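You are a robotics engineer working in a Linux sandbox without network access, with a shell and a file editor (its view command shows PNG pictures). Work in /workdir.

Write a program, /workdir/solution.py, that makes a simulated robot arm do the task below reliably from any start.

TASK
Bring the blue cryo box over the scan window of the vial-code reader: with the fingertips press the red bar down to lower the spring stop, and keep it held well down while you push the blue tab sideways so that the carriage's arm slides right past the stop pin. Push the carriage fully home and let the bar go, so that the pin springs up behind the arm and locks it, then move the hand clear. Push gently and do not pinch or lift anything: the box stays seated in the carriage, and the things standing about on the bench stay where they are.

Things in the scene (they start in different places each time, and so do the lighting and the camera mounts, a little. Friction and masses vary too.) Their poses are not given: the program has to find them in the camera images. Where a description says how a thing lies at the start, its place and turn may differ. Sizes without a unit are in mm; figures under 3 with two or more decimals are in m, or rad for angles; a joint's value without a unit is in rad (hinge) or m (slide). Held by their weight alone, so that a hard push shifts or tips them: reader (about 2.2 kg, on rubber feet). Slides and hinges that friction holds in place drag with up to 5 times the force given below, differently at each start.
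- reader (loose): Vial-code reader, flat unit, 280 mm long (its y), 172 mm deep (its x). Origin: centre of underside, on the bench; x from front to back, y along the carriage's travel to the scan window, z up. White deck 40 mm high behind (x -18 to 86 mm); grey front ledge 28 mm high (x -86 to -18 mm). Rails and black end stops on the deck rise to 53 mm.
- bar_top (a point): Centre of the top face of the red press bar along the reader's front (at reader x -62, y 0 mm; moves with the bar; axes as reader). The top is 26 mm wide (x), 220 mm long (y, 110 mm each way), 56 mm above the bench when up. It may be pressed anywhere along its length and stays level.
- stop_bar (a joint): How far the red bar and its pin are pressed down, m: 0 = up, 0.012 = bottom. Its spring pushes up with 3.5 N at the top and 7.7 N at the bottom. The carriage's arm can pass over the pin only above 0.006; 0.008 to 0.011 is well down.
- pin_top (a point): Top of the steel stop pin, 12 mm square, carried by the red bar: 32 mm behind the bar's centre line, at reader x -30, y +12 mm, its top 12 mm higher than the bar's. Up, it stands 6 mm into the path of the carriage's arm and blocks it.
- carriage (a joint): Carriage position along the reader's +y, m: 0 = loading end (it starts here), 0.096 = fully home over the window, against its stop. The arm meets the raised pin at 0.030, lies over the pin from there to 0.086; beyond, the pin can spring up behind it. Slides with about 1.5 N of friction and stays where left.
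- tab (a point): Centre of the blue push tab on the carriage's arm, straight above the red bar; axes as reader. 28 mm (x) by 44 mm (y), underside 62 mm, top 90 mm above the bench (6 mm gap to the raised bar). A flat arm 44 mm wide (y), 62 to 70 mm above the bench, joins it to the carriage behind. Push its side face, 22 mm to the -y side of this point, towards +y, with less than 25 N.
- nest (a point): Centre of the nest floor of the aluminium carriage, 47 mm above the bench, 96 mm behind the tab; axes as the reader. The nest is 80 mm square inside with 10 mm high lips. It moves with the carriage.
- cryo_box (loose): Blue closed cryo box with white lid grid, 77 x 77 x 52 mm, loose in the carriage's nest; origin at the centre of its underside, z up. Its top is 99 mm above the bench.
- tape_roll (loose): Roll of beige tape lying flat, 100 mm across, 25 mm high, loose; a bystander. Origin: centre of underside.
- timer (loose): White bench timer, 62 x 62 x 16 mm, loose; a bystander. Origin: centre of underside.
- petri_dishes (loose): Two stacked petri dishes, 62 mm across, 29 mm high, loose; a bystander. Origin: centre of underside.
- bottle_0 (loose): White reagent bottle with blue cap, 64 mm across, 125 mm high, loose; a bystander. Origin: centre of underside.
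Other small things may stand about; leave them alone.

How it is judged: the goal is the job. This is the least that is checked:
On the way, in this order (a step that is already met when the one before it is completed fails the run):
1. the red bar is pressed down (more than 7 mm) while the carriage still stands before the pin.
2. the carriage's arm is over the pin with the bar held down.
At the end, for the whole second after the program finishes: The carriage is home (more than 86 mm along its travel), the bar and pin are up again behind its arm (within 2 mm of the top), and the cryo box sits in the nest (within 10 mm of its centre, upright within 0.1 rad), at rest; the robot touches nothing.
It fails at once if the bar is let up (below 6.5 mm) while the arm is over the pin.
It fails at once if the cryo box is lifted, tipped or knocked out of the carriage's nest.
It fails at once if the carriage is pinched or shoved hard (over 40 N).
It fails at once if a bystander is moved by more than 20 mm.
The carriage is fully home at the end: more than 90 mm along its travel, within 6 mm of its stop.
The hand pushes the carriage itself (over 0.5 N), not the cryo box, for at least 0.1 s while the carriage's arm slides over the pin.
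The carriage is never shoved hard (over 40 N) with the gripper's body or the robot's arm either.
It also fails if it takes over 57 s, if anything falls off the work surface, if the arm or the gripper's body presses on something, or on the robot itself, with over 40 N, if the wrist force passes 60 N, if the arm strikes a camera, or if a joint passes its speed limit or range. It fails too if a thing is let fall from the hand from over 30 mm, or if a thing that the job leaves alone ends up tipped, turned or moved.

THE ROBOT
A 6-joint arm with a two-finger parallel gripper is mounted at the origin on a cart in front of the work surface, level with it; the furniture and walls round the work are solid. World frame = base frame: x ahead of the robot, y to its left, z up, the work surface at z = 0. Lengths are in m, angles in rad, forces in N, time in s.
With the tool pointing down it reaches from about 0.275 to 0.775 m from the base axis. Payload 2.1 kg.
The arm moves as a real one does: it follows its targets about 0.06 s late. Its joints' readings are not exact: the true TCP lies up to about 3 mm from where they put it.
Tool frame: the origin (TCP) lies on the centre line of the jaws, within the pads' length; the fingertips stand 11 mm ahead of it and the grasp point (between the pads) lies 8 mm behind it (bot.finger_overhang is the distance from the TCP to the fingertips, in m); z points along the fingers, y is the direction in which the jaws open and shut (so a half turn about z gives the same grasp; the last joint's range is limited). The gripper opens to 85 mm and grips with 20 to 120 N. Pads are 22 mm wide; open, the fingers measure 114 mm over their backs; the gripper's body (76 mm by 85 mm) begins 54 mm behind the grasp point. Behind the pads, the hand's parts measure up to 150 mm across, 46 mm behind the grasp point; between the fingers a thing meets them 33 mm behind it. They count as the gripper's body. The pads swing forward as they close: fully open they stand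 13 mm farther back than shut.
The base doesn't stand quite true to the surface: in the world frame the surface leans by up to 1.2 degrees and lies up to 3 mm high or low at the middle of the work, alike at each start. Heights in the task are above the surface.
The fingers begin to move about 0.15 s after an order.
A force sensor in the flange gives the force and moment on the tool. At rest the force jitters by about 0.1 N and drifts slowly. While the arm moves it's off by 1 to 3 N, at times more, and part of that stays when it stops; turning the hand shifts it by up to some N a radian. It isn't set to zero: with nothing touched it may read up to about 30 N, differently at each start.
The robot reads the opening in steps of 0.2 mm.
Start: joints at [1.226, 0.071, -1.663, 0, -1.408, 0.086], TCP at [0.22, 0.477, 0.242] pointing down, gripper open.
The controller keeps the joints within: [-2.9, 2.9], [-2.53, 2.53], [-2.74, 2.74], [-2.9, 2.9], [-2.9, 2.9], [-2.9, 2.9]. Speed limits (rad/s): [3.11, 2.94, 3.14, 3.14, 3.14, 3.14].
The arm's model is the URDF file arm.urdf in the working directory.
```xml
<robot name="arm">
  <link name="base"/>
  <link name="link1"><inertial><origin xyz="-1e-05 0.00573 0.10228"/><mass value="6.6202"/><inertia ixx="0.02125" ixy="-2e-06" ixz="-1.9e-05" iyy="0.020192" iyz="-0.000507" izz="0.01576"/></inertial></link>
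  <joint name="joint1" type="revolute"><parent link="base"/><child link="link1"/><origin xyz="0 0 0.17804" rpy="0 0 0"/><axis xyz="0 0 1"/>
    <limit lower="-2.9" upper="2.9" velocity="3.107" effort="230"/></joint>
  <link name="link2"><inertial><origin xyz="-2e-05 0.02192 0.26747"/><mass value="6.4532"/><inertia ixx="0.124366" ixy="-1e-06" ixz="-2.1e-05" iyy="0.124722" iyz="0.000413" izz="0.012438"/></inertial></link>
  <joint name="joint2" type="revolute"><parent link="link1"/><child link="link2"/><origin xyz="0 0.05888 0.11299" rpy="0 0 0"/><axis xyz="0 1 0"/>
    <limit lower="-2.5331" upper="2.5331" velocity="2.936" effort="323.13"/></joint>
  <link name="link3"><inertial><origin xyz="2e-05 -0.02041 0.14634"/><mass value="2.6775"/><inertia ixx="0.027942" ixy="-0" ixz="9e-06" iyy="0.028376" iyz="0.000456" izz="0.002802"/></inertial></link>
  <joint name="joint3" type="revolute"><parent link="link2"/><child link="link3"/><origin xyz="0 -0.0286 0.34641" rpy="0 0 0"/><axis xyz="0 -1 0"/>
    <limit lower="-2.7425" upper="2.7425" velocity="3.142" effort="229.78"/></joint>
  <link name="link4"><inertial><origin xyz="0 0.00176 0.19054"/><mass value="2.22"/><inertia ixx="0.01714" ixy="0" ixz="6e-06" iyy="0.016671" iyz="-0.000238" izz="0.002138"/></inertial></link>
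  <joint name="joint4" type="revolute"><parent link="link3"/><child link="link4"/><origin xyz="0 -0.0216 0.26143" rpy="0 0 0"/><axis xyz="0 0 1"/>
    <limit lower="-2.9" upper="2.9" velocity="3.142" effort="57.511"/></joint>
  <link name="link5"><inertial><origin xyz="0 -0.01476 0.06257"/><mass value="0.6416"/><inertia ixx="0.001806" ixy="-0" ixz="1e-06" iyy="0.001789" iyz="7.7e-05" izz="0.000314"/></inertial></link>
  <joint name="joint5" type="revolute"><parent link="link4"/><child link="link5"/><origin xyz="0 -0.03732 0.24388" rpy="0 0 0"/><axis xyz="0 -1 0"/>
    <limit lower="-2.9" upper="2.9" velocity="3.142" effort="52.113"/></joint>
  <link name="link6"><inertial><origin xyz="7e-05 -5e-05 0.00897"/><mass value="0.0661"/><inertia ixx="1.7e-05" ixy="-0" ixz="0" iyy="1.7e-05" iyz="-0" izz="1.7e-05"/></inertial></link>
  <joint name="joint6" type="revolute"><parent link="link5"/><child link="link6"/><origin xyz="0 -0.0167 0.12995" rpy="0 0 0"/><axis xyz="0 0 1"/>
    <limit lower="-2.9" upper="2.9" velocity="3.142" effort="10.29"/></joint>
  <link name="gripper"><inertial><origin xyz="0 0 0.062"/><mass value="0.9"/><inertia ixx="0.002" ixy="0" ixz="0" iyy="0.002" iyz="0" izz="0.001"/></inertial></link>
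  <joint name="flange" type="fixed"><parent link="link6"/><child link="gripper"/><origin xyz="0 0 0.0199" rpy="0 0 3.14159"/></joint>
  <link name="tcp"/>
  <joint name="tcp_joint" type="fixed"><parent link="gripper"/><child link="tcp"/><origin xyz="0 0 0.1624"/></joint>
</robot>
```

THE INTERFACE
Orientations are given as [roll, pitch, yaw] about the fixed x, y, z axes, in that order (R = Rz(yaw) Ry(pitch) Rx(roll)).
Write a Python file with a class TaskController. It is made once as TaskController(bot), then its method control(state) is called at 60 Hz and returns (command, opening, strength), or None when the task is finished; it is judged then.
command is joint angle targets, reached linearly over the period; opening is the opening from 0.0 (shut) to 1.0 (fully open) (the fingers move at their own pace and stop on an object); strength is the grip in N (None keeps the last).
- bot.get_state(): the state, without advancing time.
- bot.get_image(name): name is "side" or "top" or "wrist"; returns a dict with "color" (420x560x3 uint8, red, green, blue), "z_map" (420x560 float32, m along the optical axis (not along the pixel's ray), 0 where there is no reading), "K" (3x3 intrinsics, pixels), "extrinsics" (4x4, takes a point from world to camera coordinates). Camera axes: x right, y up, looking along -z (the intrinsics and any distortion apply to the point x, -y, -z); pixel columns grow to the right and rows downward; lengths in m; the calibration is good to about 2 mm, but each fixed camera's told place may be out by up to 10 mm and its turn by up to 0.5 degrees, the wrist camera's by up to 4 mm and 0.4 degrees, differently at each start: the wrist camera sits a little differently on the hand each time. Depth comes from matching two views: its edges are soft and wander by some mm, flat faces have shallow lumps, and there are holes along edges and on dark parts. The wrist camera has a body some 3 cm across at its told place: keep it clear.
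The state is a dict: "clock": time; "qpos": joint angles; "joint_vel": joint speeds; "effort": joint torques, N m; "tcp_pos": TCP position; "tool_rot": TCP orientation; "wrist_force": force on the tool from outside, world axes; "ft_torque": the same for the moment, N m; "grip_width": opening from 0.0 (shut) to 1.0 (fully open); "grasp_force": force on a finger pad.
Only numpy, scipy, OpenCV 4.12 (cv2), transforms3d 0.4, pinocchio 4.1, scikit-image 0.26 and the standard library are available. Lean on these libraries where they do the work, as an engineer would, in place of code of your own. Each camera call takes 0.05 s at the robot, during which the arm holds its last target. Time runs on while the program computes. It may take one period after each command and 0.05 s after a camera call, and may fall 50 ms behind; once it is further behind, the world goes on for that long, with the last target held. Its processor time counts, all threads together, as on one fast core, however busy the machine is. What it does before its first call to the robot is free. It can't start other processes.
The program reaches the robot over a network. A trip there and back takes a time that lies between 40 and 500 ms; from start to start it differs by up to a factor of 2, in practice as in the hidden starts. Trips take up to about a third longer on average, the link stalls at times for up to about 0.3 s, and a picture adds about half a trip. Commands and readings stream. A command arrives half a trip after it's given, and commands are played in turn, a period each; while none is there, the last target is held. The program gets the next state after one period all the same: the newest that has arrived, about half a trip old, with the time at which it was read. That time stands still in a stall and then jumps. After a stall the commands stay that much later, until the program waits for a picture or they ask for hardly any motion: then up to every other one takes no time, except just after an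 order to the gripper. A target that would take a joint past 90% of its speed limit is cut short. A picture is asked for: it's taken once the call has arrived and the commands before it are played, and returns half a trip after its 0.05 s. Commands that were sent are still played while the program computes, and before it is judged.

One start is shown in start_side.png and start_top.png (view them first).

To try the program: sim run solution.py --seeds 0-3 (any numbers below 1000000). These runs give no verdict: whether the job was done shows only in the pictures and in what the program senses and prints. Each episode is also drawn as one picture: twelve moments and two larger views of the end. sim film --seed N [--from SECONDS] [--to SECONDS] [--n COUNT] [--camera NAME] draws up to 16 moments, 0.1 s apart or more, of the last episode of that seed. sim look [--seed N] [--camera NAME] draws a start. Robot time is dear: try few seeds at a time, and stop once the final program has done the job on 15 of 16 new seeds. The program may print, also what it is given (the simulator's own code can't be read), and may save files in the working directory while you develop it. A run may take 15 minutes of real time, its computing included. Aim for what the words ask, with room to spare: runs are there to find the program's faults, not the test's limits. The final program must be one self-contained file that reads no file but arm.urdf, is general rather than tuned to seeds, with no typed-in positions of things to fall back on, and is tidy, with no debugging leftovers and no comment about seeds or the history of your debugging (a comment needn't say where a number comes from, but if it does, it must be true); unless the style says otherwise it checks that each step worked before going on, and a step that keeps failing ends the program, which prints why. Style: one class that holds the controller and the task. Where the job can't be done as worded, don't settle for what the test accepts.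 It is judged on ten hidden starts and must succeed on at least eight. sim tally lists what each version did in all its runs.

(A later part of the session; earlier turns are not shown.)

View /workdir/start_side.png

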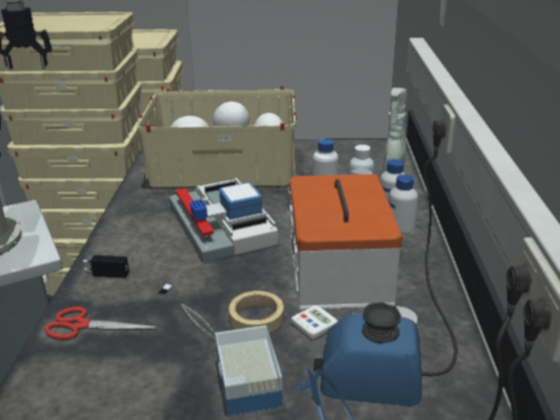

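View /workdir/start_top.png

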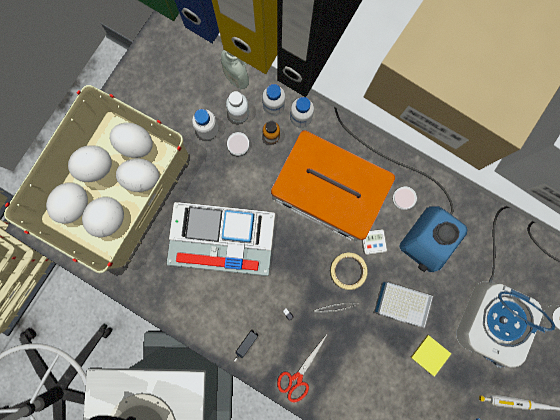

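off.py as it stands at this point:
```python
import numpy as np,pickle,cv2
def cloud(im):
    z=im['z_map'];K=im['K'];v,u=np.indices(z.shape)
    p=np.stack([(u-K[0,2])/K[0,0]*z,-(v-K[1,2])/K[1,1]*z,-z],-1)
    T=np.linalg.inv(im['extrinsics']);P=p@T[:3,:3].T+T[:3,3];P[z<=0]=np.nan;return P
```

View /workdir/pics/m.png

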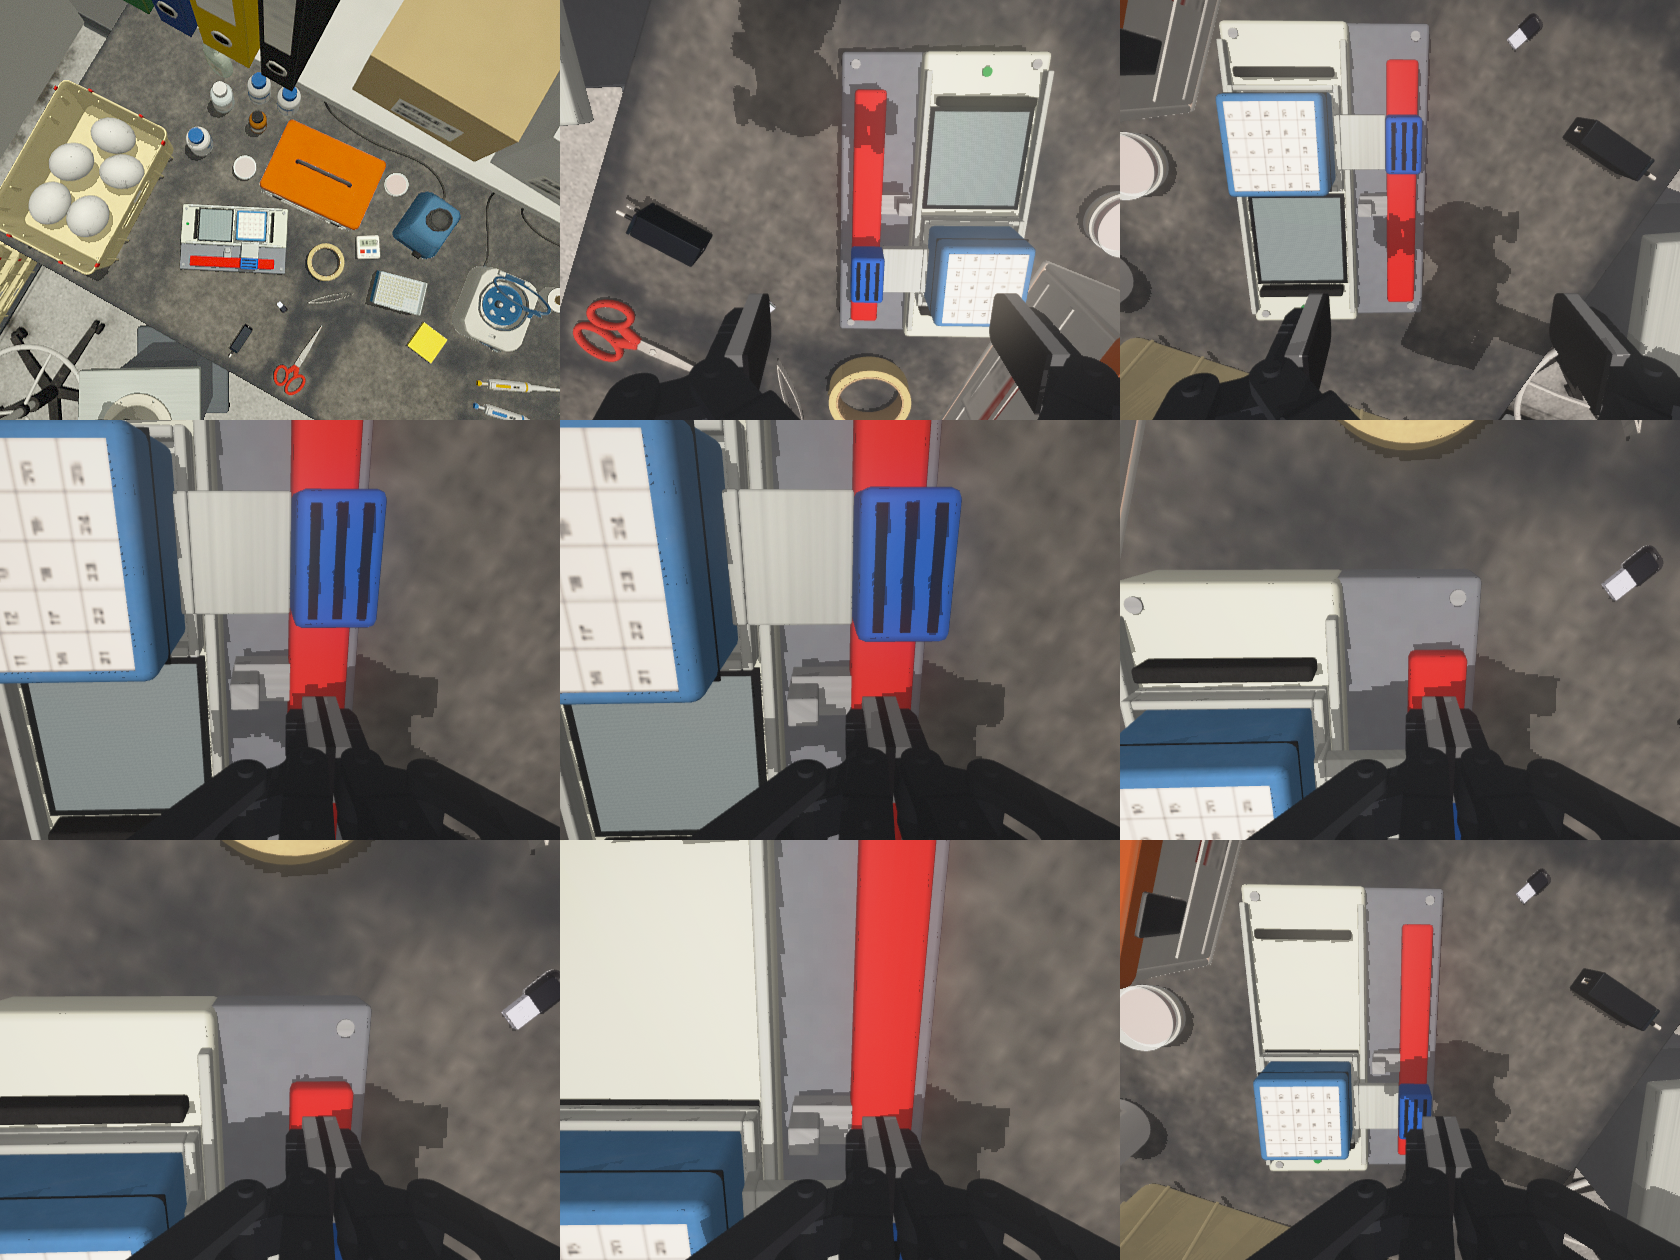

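```bash
cd /workdir; cat > an.py <<'E'
from off import *
np.set_printoptions(precision=2,suppress=True,linewidth=160)
log,ims=pickle.load(open('data/d_578.pkl','rb'));yaw=np.radians(86.1);a=np.array([np.cos(yaw),np.sin(yaw),0]);R=np.array([np.cross(a,[0,0,1]),a,[0,0,1]]);c=np.array([.432,-.2532,0])
V=[]
for k,im in ims.items():
    P=(cloud(im)-c)@R.T*1e3;x,y,z=P.transpose(2,0,1);h,s,v=cv2.split(cv2.cvtColor(im['color'],cv2.COLOR_RGB2HSV))
    red=((h<9)|(h>170))&(s>130)&(v>50);blue=(h>95)&(h<125)&(s>110)&(abs(x)<20)
    def fit(m):
        Q=P[m]
        if len(Q)<50:return None
        A=np.c_[Q[:,:2]/100,np.ones(len(Q))];w=np.ones(len(Q),bool)
        for _ in range(6):
            p=np.linalg.lstsq(A[w],Q[w,2],rcond=None)[0];r=Q[:,2]-A@p;w=abs(r)<3.5*np.median(abs(r))
        return p,round(r[w].std(),2),len(Q),np.median(Q,0)
    print(k,np.nanmin(im['z_map'][im['z_map']>0]));print(' bench',fit((abs(z)<14)&(np.hypot(x,y)<300)))
    print(' bar',fit((cv2.erode(red.astype('u1'),np.ones((7,7)))>0)&(abs(x)<20)));print(' deck',fit((abs(z-40)<5)&(x>55)&(x<135)&(abs(y)<135)));print(' tab',fit((abs(x)<9)&(abs(z-90)<8)))
    print(' box',fit((abs(x-96)<28)&(abs(z-99)<8)))
    for m in (red&(abs(x)<20),blue):
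        if m.any():print(' hsv',np.percentile(np.c_[h[m],s[m],v[m]],[2,50,98],axis=0).T.ravel())
    V.append(cv2.applyColorMap(np.clip(np.nan_to_num(z+10)*2.1,0,255).astype('u1'),cv2.COLORMAP_TURBO))
cv2.imwrite('pics/m.png',np.vstack([np.hstack(V[i:i+3]) for i in range(0,9,3)]))
for l in log:
    t=l[1]['clock']
    if 12.7<t<13.05 or 21.05<t<21.35 or 23.8<t<24.08: print('%.3f'%t,R@l[1]['tcp_pos']*1e3,R@l[1]['wrist_force'],R@l[1]['ft_torque'])
E
python an.py
```

View /workdir/pics/m.png

```text
top 0.45763126
 bench (array([ 1.68,  1.03, -5.5 ]), np.float64(2.97), 26154, array([-55.26,  24.72,  -5.84]))
 bar (array([-0.52,  1.73, 50.47]), np.float64(2.6), 187, array([-11.78,  44.95,  51.2 ]))
 deck (array([ 0.97,  0.05, 38.13]), np.float64(2.49), 1353, array([95.31, 55.62, 38.77]))
 tab (array([17.  ,  0.51, 87.61]), np.float64(4.09), 61, array([ -4.25, 315.24,  85.29]))
 box (array([ 3.88,  0.35, 93.26]), np.float64(4.42), 1023, array([ 94.66, -13.6 ,  96.28]))
 hsv [  0.     4.     6.   165.74 252.   255.   204.48 229.   241.26]
 hsv [100.   105.   113.   113.   172.   255.    85.96 151.   234.  ]
w1 0.07979497
 bench (array([ 2.31,  0.99, -1.08]), np.float64(0.77), 117055, array([-70.88,  32.08,  -2.54]))
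 bar (array([ 1.61,  0.95, 55.18]), np.float64(0.69), 3711, array([-2.58, 42.58, 55.51]))
 deck (array([ 2.12,  0.75, 40.15]), np.float64(0.82), 14128, array([94.18, 63.87, 42.67]))
 tab (array([ 0.33,  0.41, 88.87]), np.float64(0.77), 974, array([ -0.19, -43.6 ,  88.63]))
 box (array([ 2.75,  0.56, 97.74]), np.float64(0.67), 4656, array([ 91.33, -35.6 ,  99.94]))
 hsv [  0.   1.   1. 155. 184. 197. 137. 235. 237.]
 hsv [109.   110.   115.   114.   170.   182.   101.16 195.   217.  ]
w-1 0.079728976
 bench (array([ 2.81,  1.17, -1.11]), np.float64(0.75), 114630, array([-78.14,  17.52,  -2.89]))
 bar (array([ 3.49,  1.19, 55.17]), np.float64(0.68), 3853, array([ 2.28, 16.49, 55.33]))
 deck (array([ 2.65,  1.59, 39.86]), np.float64(0.75), 12555, array([93.03, 24.79, 42.51]))
 tab (array([ 1.37,  1.16, 89.27]), np.float64(0.77), 1316, array([ -0.03, -45.7 ,  88.7 ]))
 box (array([ 2.62,  1.48, 98.66]), np.float64(0.7), 7908, array([ 96.29, -47.79, 100.47]))
 hsv [  0.   1.   1. 149. 180. 200. 132. 227. 229.]
 hsv [111. 111. 114. 115. 154. 161. 134. 198. 209.]
preA 0.07981174
 bench (array([ 2.77,  1.13, -1.67]), np.float64(0.6), 70088, array([-89.74,  -1.52,  -4.23]))
 bar (array([ 2.01,  1.18, 54.57]), np.float64(0.62), 7460, array([  0.76, -70.65,  54.12]))
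 deck (array([ 2.81,  1.06, 39.59]), np.float64(0.55), 21206, array([94.74, 51.29, 42.84]))
 tab (array([ 3.46,  1.47, 88.93]), np.float64(0.75), 9021, array([  0.13, -43.77,  88.29]))
 box (array([ 2.42,  1.23, 98.08]), np.float64(0.61), 26534, array([ 82.13, -46.58,  99.53]))
 hsv [  0.   1. 179. 157. 187. 196. 121. 214. 218.]
 hsv [109.   111.   114.   120.08 163.   181.   108.   180.   192.  ]
postA 0.08032491
 bench (array([ 2.77,  1.14, -1.69]), np.float64(0.59), 64845, array([-86.54,  -6.12,  -4.19]))
 bar (array([ 1.78,  1.22, 53.12]), np.float64(0.62), 7344, array([  0.6 , -72.16,  52.57]))
 deck (array([ 2.74,  1.  , 39.66]), np.float64(0.53), 21752, array([96.2 , 51.35, 42.85]))
 tab (array([ 3.44,  3.03, 89.66]), np.float64(0.76), 11538, array([  0.17, -43.52,  88.28]))
 box (array([ 2.35,  1.06, 98.04]), np.float64(0.59), 22208, array([ 77.57, -43.82,  99.4 ]))
 hsv [  0.     1.   179.   153.64 188.   197.   121.   214.   218.  ]
 hsv [109. 110. 114. 120. 166. 185. 100. 180. 192.]
preB 0.080295876
 bench (array([ 2.81,  1.01, -1.49]), np.float64(0.64), 124260, array([ -44.74, -155.07,   -3.86]))
 bar (array([ 1.4 ,  3.57, 57.17]), np.float64(0.65), 2141, array([   1.3 , -100.47,   53.6 ]))
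 deck (array([ 2.88,  1.78, 39.71]), np.float64(0.63), 13320, array([  94.4 , -117.68,   40.42]))
 tab (array([ 2.79,  4.2 , 94.68]), np.float64(4.48), 1309, array([  0.05, -99.  ,  91.01]))
 box (array([  2.71,   4.26, 100.24]), np.float64(0.62), 11062, array([ 92.48, -73.92,  99.61]))
 hsv [  0.   1.   1. 148. 192. 198. 122. 218. 231.]
 hsv [108.   109.   110.06 120.88 181.   188.06  60.   119.   121.  ]
postB 0.07994995
 bench (array([ 2.81,  1.01, -1.51]), np.float64(0.62), 126713, array([ -36.88, -156.79,   -3.7 ]))
 bar (array([ 1.64,  7.32, 55.05]), np.float64(0.73), 1747, array([   0.8 , -103.9 ,   47.49]))
 deck (array([ 2.8 ,  1.64, 39.54]), np.float64(0.61), 15582, array([  92.78, -117.43,   40.3 ]))
 tab (array([-25.68,   2.39,  93.4 ]), np.float64(4.65), 2570, array([ -0.55, -98.47,  92.18]))
 box (array([  1.29,  69.41, 152.95]), np.float64(1.82), 4849, array([ 85.2 , -82.93,  98.09]))
 hsv [  0.   1.   1. 152. 192. 197. 121. 220. 232.]
 hsv [108.   109.   110.   116.   179.   185.    55.08 100.   122.  ]
home 0.08005812
 bench (array([ 2.77,  1.15, -1.72]), np.float64(0.59), 67128, array([-81.91,  -8.12,  -4.08]))
 bar (array([ 2.21,  1.17, 48.24]), np.float64(0.61), 17420, array([ -0.23, -44.02,  47.76]))
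 deck (array([ 2.7 ,  1.21, 38.63]), np.float64(0.61), 48741, array([ 89.86, -40.52,  40.59]))
 tab (array([-26.43,   8.08,  90.01]), np.float64(4.5), 2428, array([-0.2 , 13.89, 92.43]))
 box (array([ 2.58, 13.98, 94.03]), np.float64(0.89), 7968, array([84.41, 22.96, 99.87]))
 hsv [  0.   1.   1. 167. 191. 196. 142. 230. 232.]
 hsv [108.   109.   111.   113.62 178.   186.    46.62 107.5  119.  ]
end 0.080196455
 bench (array([ 2.82,  1.16, -1.22]), np.float64(0.77), 103256, array([-82.  , -24.77,  -3.63]))
 bar (array([ 2.63,  1.23, 55.07]), np.float64(0.68), 3490, array([  1.81, -36.7 ,  54.71]))
 deck (array([ 2.79,  1.3 , 39.22]), np.float64(0.74), 14266, array([ 94.49, -59.9 ,  41.11]))
 tab (array([-0.16,  5.63, 86.97]), np.float64(0.78), 678, array([ 1.22, 48.01, 89.75]))
 box (array([ 2.85,  1.48, 98.02]), np.float64(0.69), 5619, array([ 96.05,  50.93, 101.48]))
 hsv [  0.   1.   1. 149. 182. 192. 133. 227. 229.]
 hsv [109.   110.   113.   121.   157.   185.    93.46 120.   203.  ]
12.717 [ 448.13 -203.25   64.8 ] [-8.06  2.14 -0.92] [ 0.03  0.02 -0.14]
12.733 [ 448.13 -203.25   64.7 ] [-7.94  2.13 -0.74] [ 0.02  0.02 -0.13]
12.750 [ 448.14 -203.25   64.6 ] [-8.21  2.05 -1.03] [ 0.03  0.03 -0.14]
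12.758 [ 448.14 -203.26   64.56] [-8.21  2.39 -0.88] [ 0.03  0.05 -0.15]
12.775 [ 448.13 -203.25   64.45] [-8.03  2.26 -1.19] [ 0.03  0.03 -0.14]
12.800 [ 448.14 -203.26   64.31] [-7.91  2.27 -1.18] [ 0.03  0.03 -0.14]
12.808 [ 448.14 -203.26   64.27] [-8.07  2.4  -1.3 ] [ 0.02  0.02 -0.14]
12.825 [ 448.14 -203.26   64.16] [-8.01  2.41 -1.18] [ 0.03  0.02 -0.13]
12.850 [ 448.15 -203.26   64.02] [-7.56  2.5  -1.14] [ 0.03  0.03 -0.12]
12.858 [ 448.14 -203.25   63.96] [-8.    2.28 -1.23] [ 0.02  0.03 -0.13]
12.875 [ 448.14 -203.26   63.86] [-7.72  2.43 -1.4 ] [ 0.04  0.02 -0.15]
12.892 [ 448.15 -203.25   63.77] [-7.5   2.16 -1.51] [ 0.03  0.02 -0.13]
12.908 [ 448.13 -203.26   63.66] [-7.62  2.29 -0.39] [ 0.05  0.02 -0.14]
12.925 [ 448.17 -203.27   63.6 ] [-7.82  2.34  1.56] [ 0.11  0.07 -0.14]
12.950 [ 448.18 -203.27   63.5 ] [-8.31  2.77  1.85] [ 0.13  0.12 -0.12]
12.967 [ 448.2  -203.27   63.46] [-8.26  2.81  1.52] [ 0.13  0.15 -0.14]
12.983 [ 448.2  -203.27   63.38] [-8.15  2.57  1.41] [ 0.14  0.17 -0.13]
13.000 [ 448.2  -203.28   63.31] [-8.35  2.33  1.74] [ 0.17  0.18 -0.13]
13.008 [ 448.2  -203.28   63.27] [-8.56  2.3   1.79] [ 0.17  0.19 -0.13]
13.033 [ 448.2  -203.27   63.14] [-8.42  2.7   1.93] [ 0.17  0.2  -0.12]
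21.058 [ 448.16 -313.23   63.06] [-7.49  1.35 -1.5 ] [ 0.04  0.02 -0.13]
21.075 [ 448.15 -313.23   62.95] [-7.53  1.19 -1.61] [ 0.02  0.03 -0.12]
21.100 [ 448.15 -313.23   62.8 ] [-7.33  1.25 -1.63] [ 0.03  0.02 -0.12]
21.108 [ 448.15 -313.23   62.76] [-7.46  1.22 -1.28] [ 0.04  0.01 -0.14]
21.125 [ 448.17 -313.24   62.68] [-7.51  1.5  -0.11] [ 0.06  0.03 -0.11]
21.150 [ 448.18 -313.24   62.58] [-7.58  1.73  0.7 ] [ 0.13  0.06 -0.13]
21.158 [ 448.19 -313.25   62.55] [-7.54  1.82  1.  ] [ 0.16  0.08 -0.11]
21.175 [ 448.19 -313.25   62.49] [-7.35  2.17  0.86] [ 0.17  0.09 -0.11]
21.192 [ 448.21 -313.26   62.44] [-7.55  2.31  1.15] [ 0.19  0.11 -0.11]
21.217 [ 448.21 -313.27   62.33] [-7.62  2.22  1.32] [ 0.23  0.13 -0.12]
21.233 [ 448.22 -313.26   62.27] [-7.92  2.6   1.17] [ 0.24  0.14 -0.11]
21.250 [ 448.21 -313.26   62.16] [-7.67  2.44  1.  ] [ 0.24  0.14 -0.12]
21.267 [ 448.22 -313.27   62.07] [-7.65  2.66  1.05] [ 0.24  0.11 -0.12]
21.283 [ 448.22 -313.26   61.96] [-7.76  2.74  1.2 ] [ 0.26  0.13 -0.12]
21.300 [ 448.22 -313.26   61.85] [-7.92  2.86  1.39] [ 0.25  0.12 -0.12]
21.308 [ 448.22 -313.26   61.79] [-7.84  2.71  1.48] [ 0.24  0.12 -0.13]
21.325 [ 448.22 -313.26   61.68] [-7.81  2.78  1.47] [ 0.24  0.12 -0.12]
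21.333 [ 448.22 -313.26   61.63] [-7.91  2.95  1.56] [ 0.24  0.12 -0.12]
23.808 [ 447.58 -308.2    56.63] [-7.32 -3.62  2.47] [-0.87  0.04 -0.13]
23.817 [ 447.59 -308.02   56.64] [-7.35 -3.59  2.74] [-0.88  0.06 -0.13]
23.833 [ 447.61 -307.63   56.65] [-7.02 -3.81  2.64] [-0.88  0.07 -0.12]
23.850 [ 447.62 -307.27   56.65] [-7.18 -3.81  2.59] [-0.89  0.07 -0.12]
23.867 [ 447.65 -306.9    56.67] [-7.82 -3.27  2.36] [-0.89  0.08 -0.13]
23.892 [ 447.69 -306.34   56.67] [-7.52 -3.3   2.24] [-0.88  0.08 -0.13]
23.908 [ 447.71 -305.98   56.67] [-7.83 -3.08  2.12] [-0.88  0.09 -0.13]
23.917 [ 447.72 -305.8    56.67] [-7.89 -3.53  2.07] [-0.88  0.09 -0.14]
23.942 [ 447.76 -305.28   56.68] [-7.22 -2.97  1.96] [-0.89  0.09 -0.14]
23.958 [ 447.78 -304.93   56.68] [-7.46 -3.04  1.89] [-0.89  0.1  -0.13]
23.967 [ 447.79 -304.74   56.69] [-7.45 -2.55  2.49] [-0.88  0.09 -0.13]
23.992 [ 447.83 -304.29   56.7 ] [-8.67 -6.92  1.84] [-1.6   0.22 -0.16]
24.008 [ 447.89 -304.09   56.74] [-10.16  -9.68   1.89] [-1.95  0.45 -0.17]
24.025 [ 447.91 -303.9    56.77] [-9.73 -9.25  0.93] [-1.9   0.4  -0.16]
24.033 [ 447.9  -303.78   56.76] [-9.23 -9.98  0.7 ] [-1.95  0.34 -0.17]
24.050 [ 447.9  -303.54   56.79] [ -9.66 -10.09   0.55] [-1.91  0.31 -0.17]
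24.067 [ 447.9  -303.28   56.79] [ -9.24 -10.15   0.5 ] [-1.93  0.26 -0.16]
```

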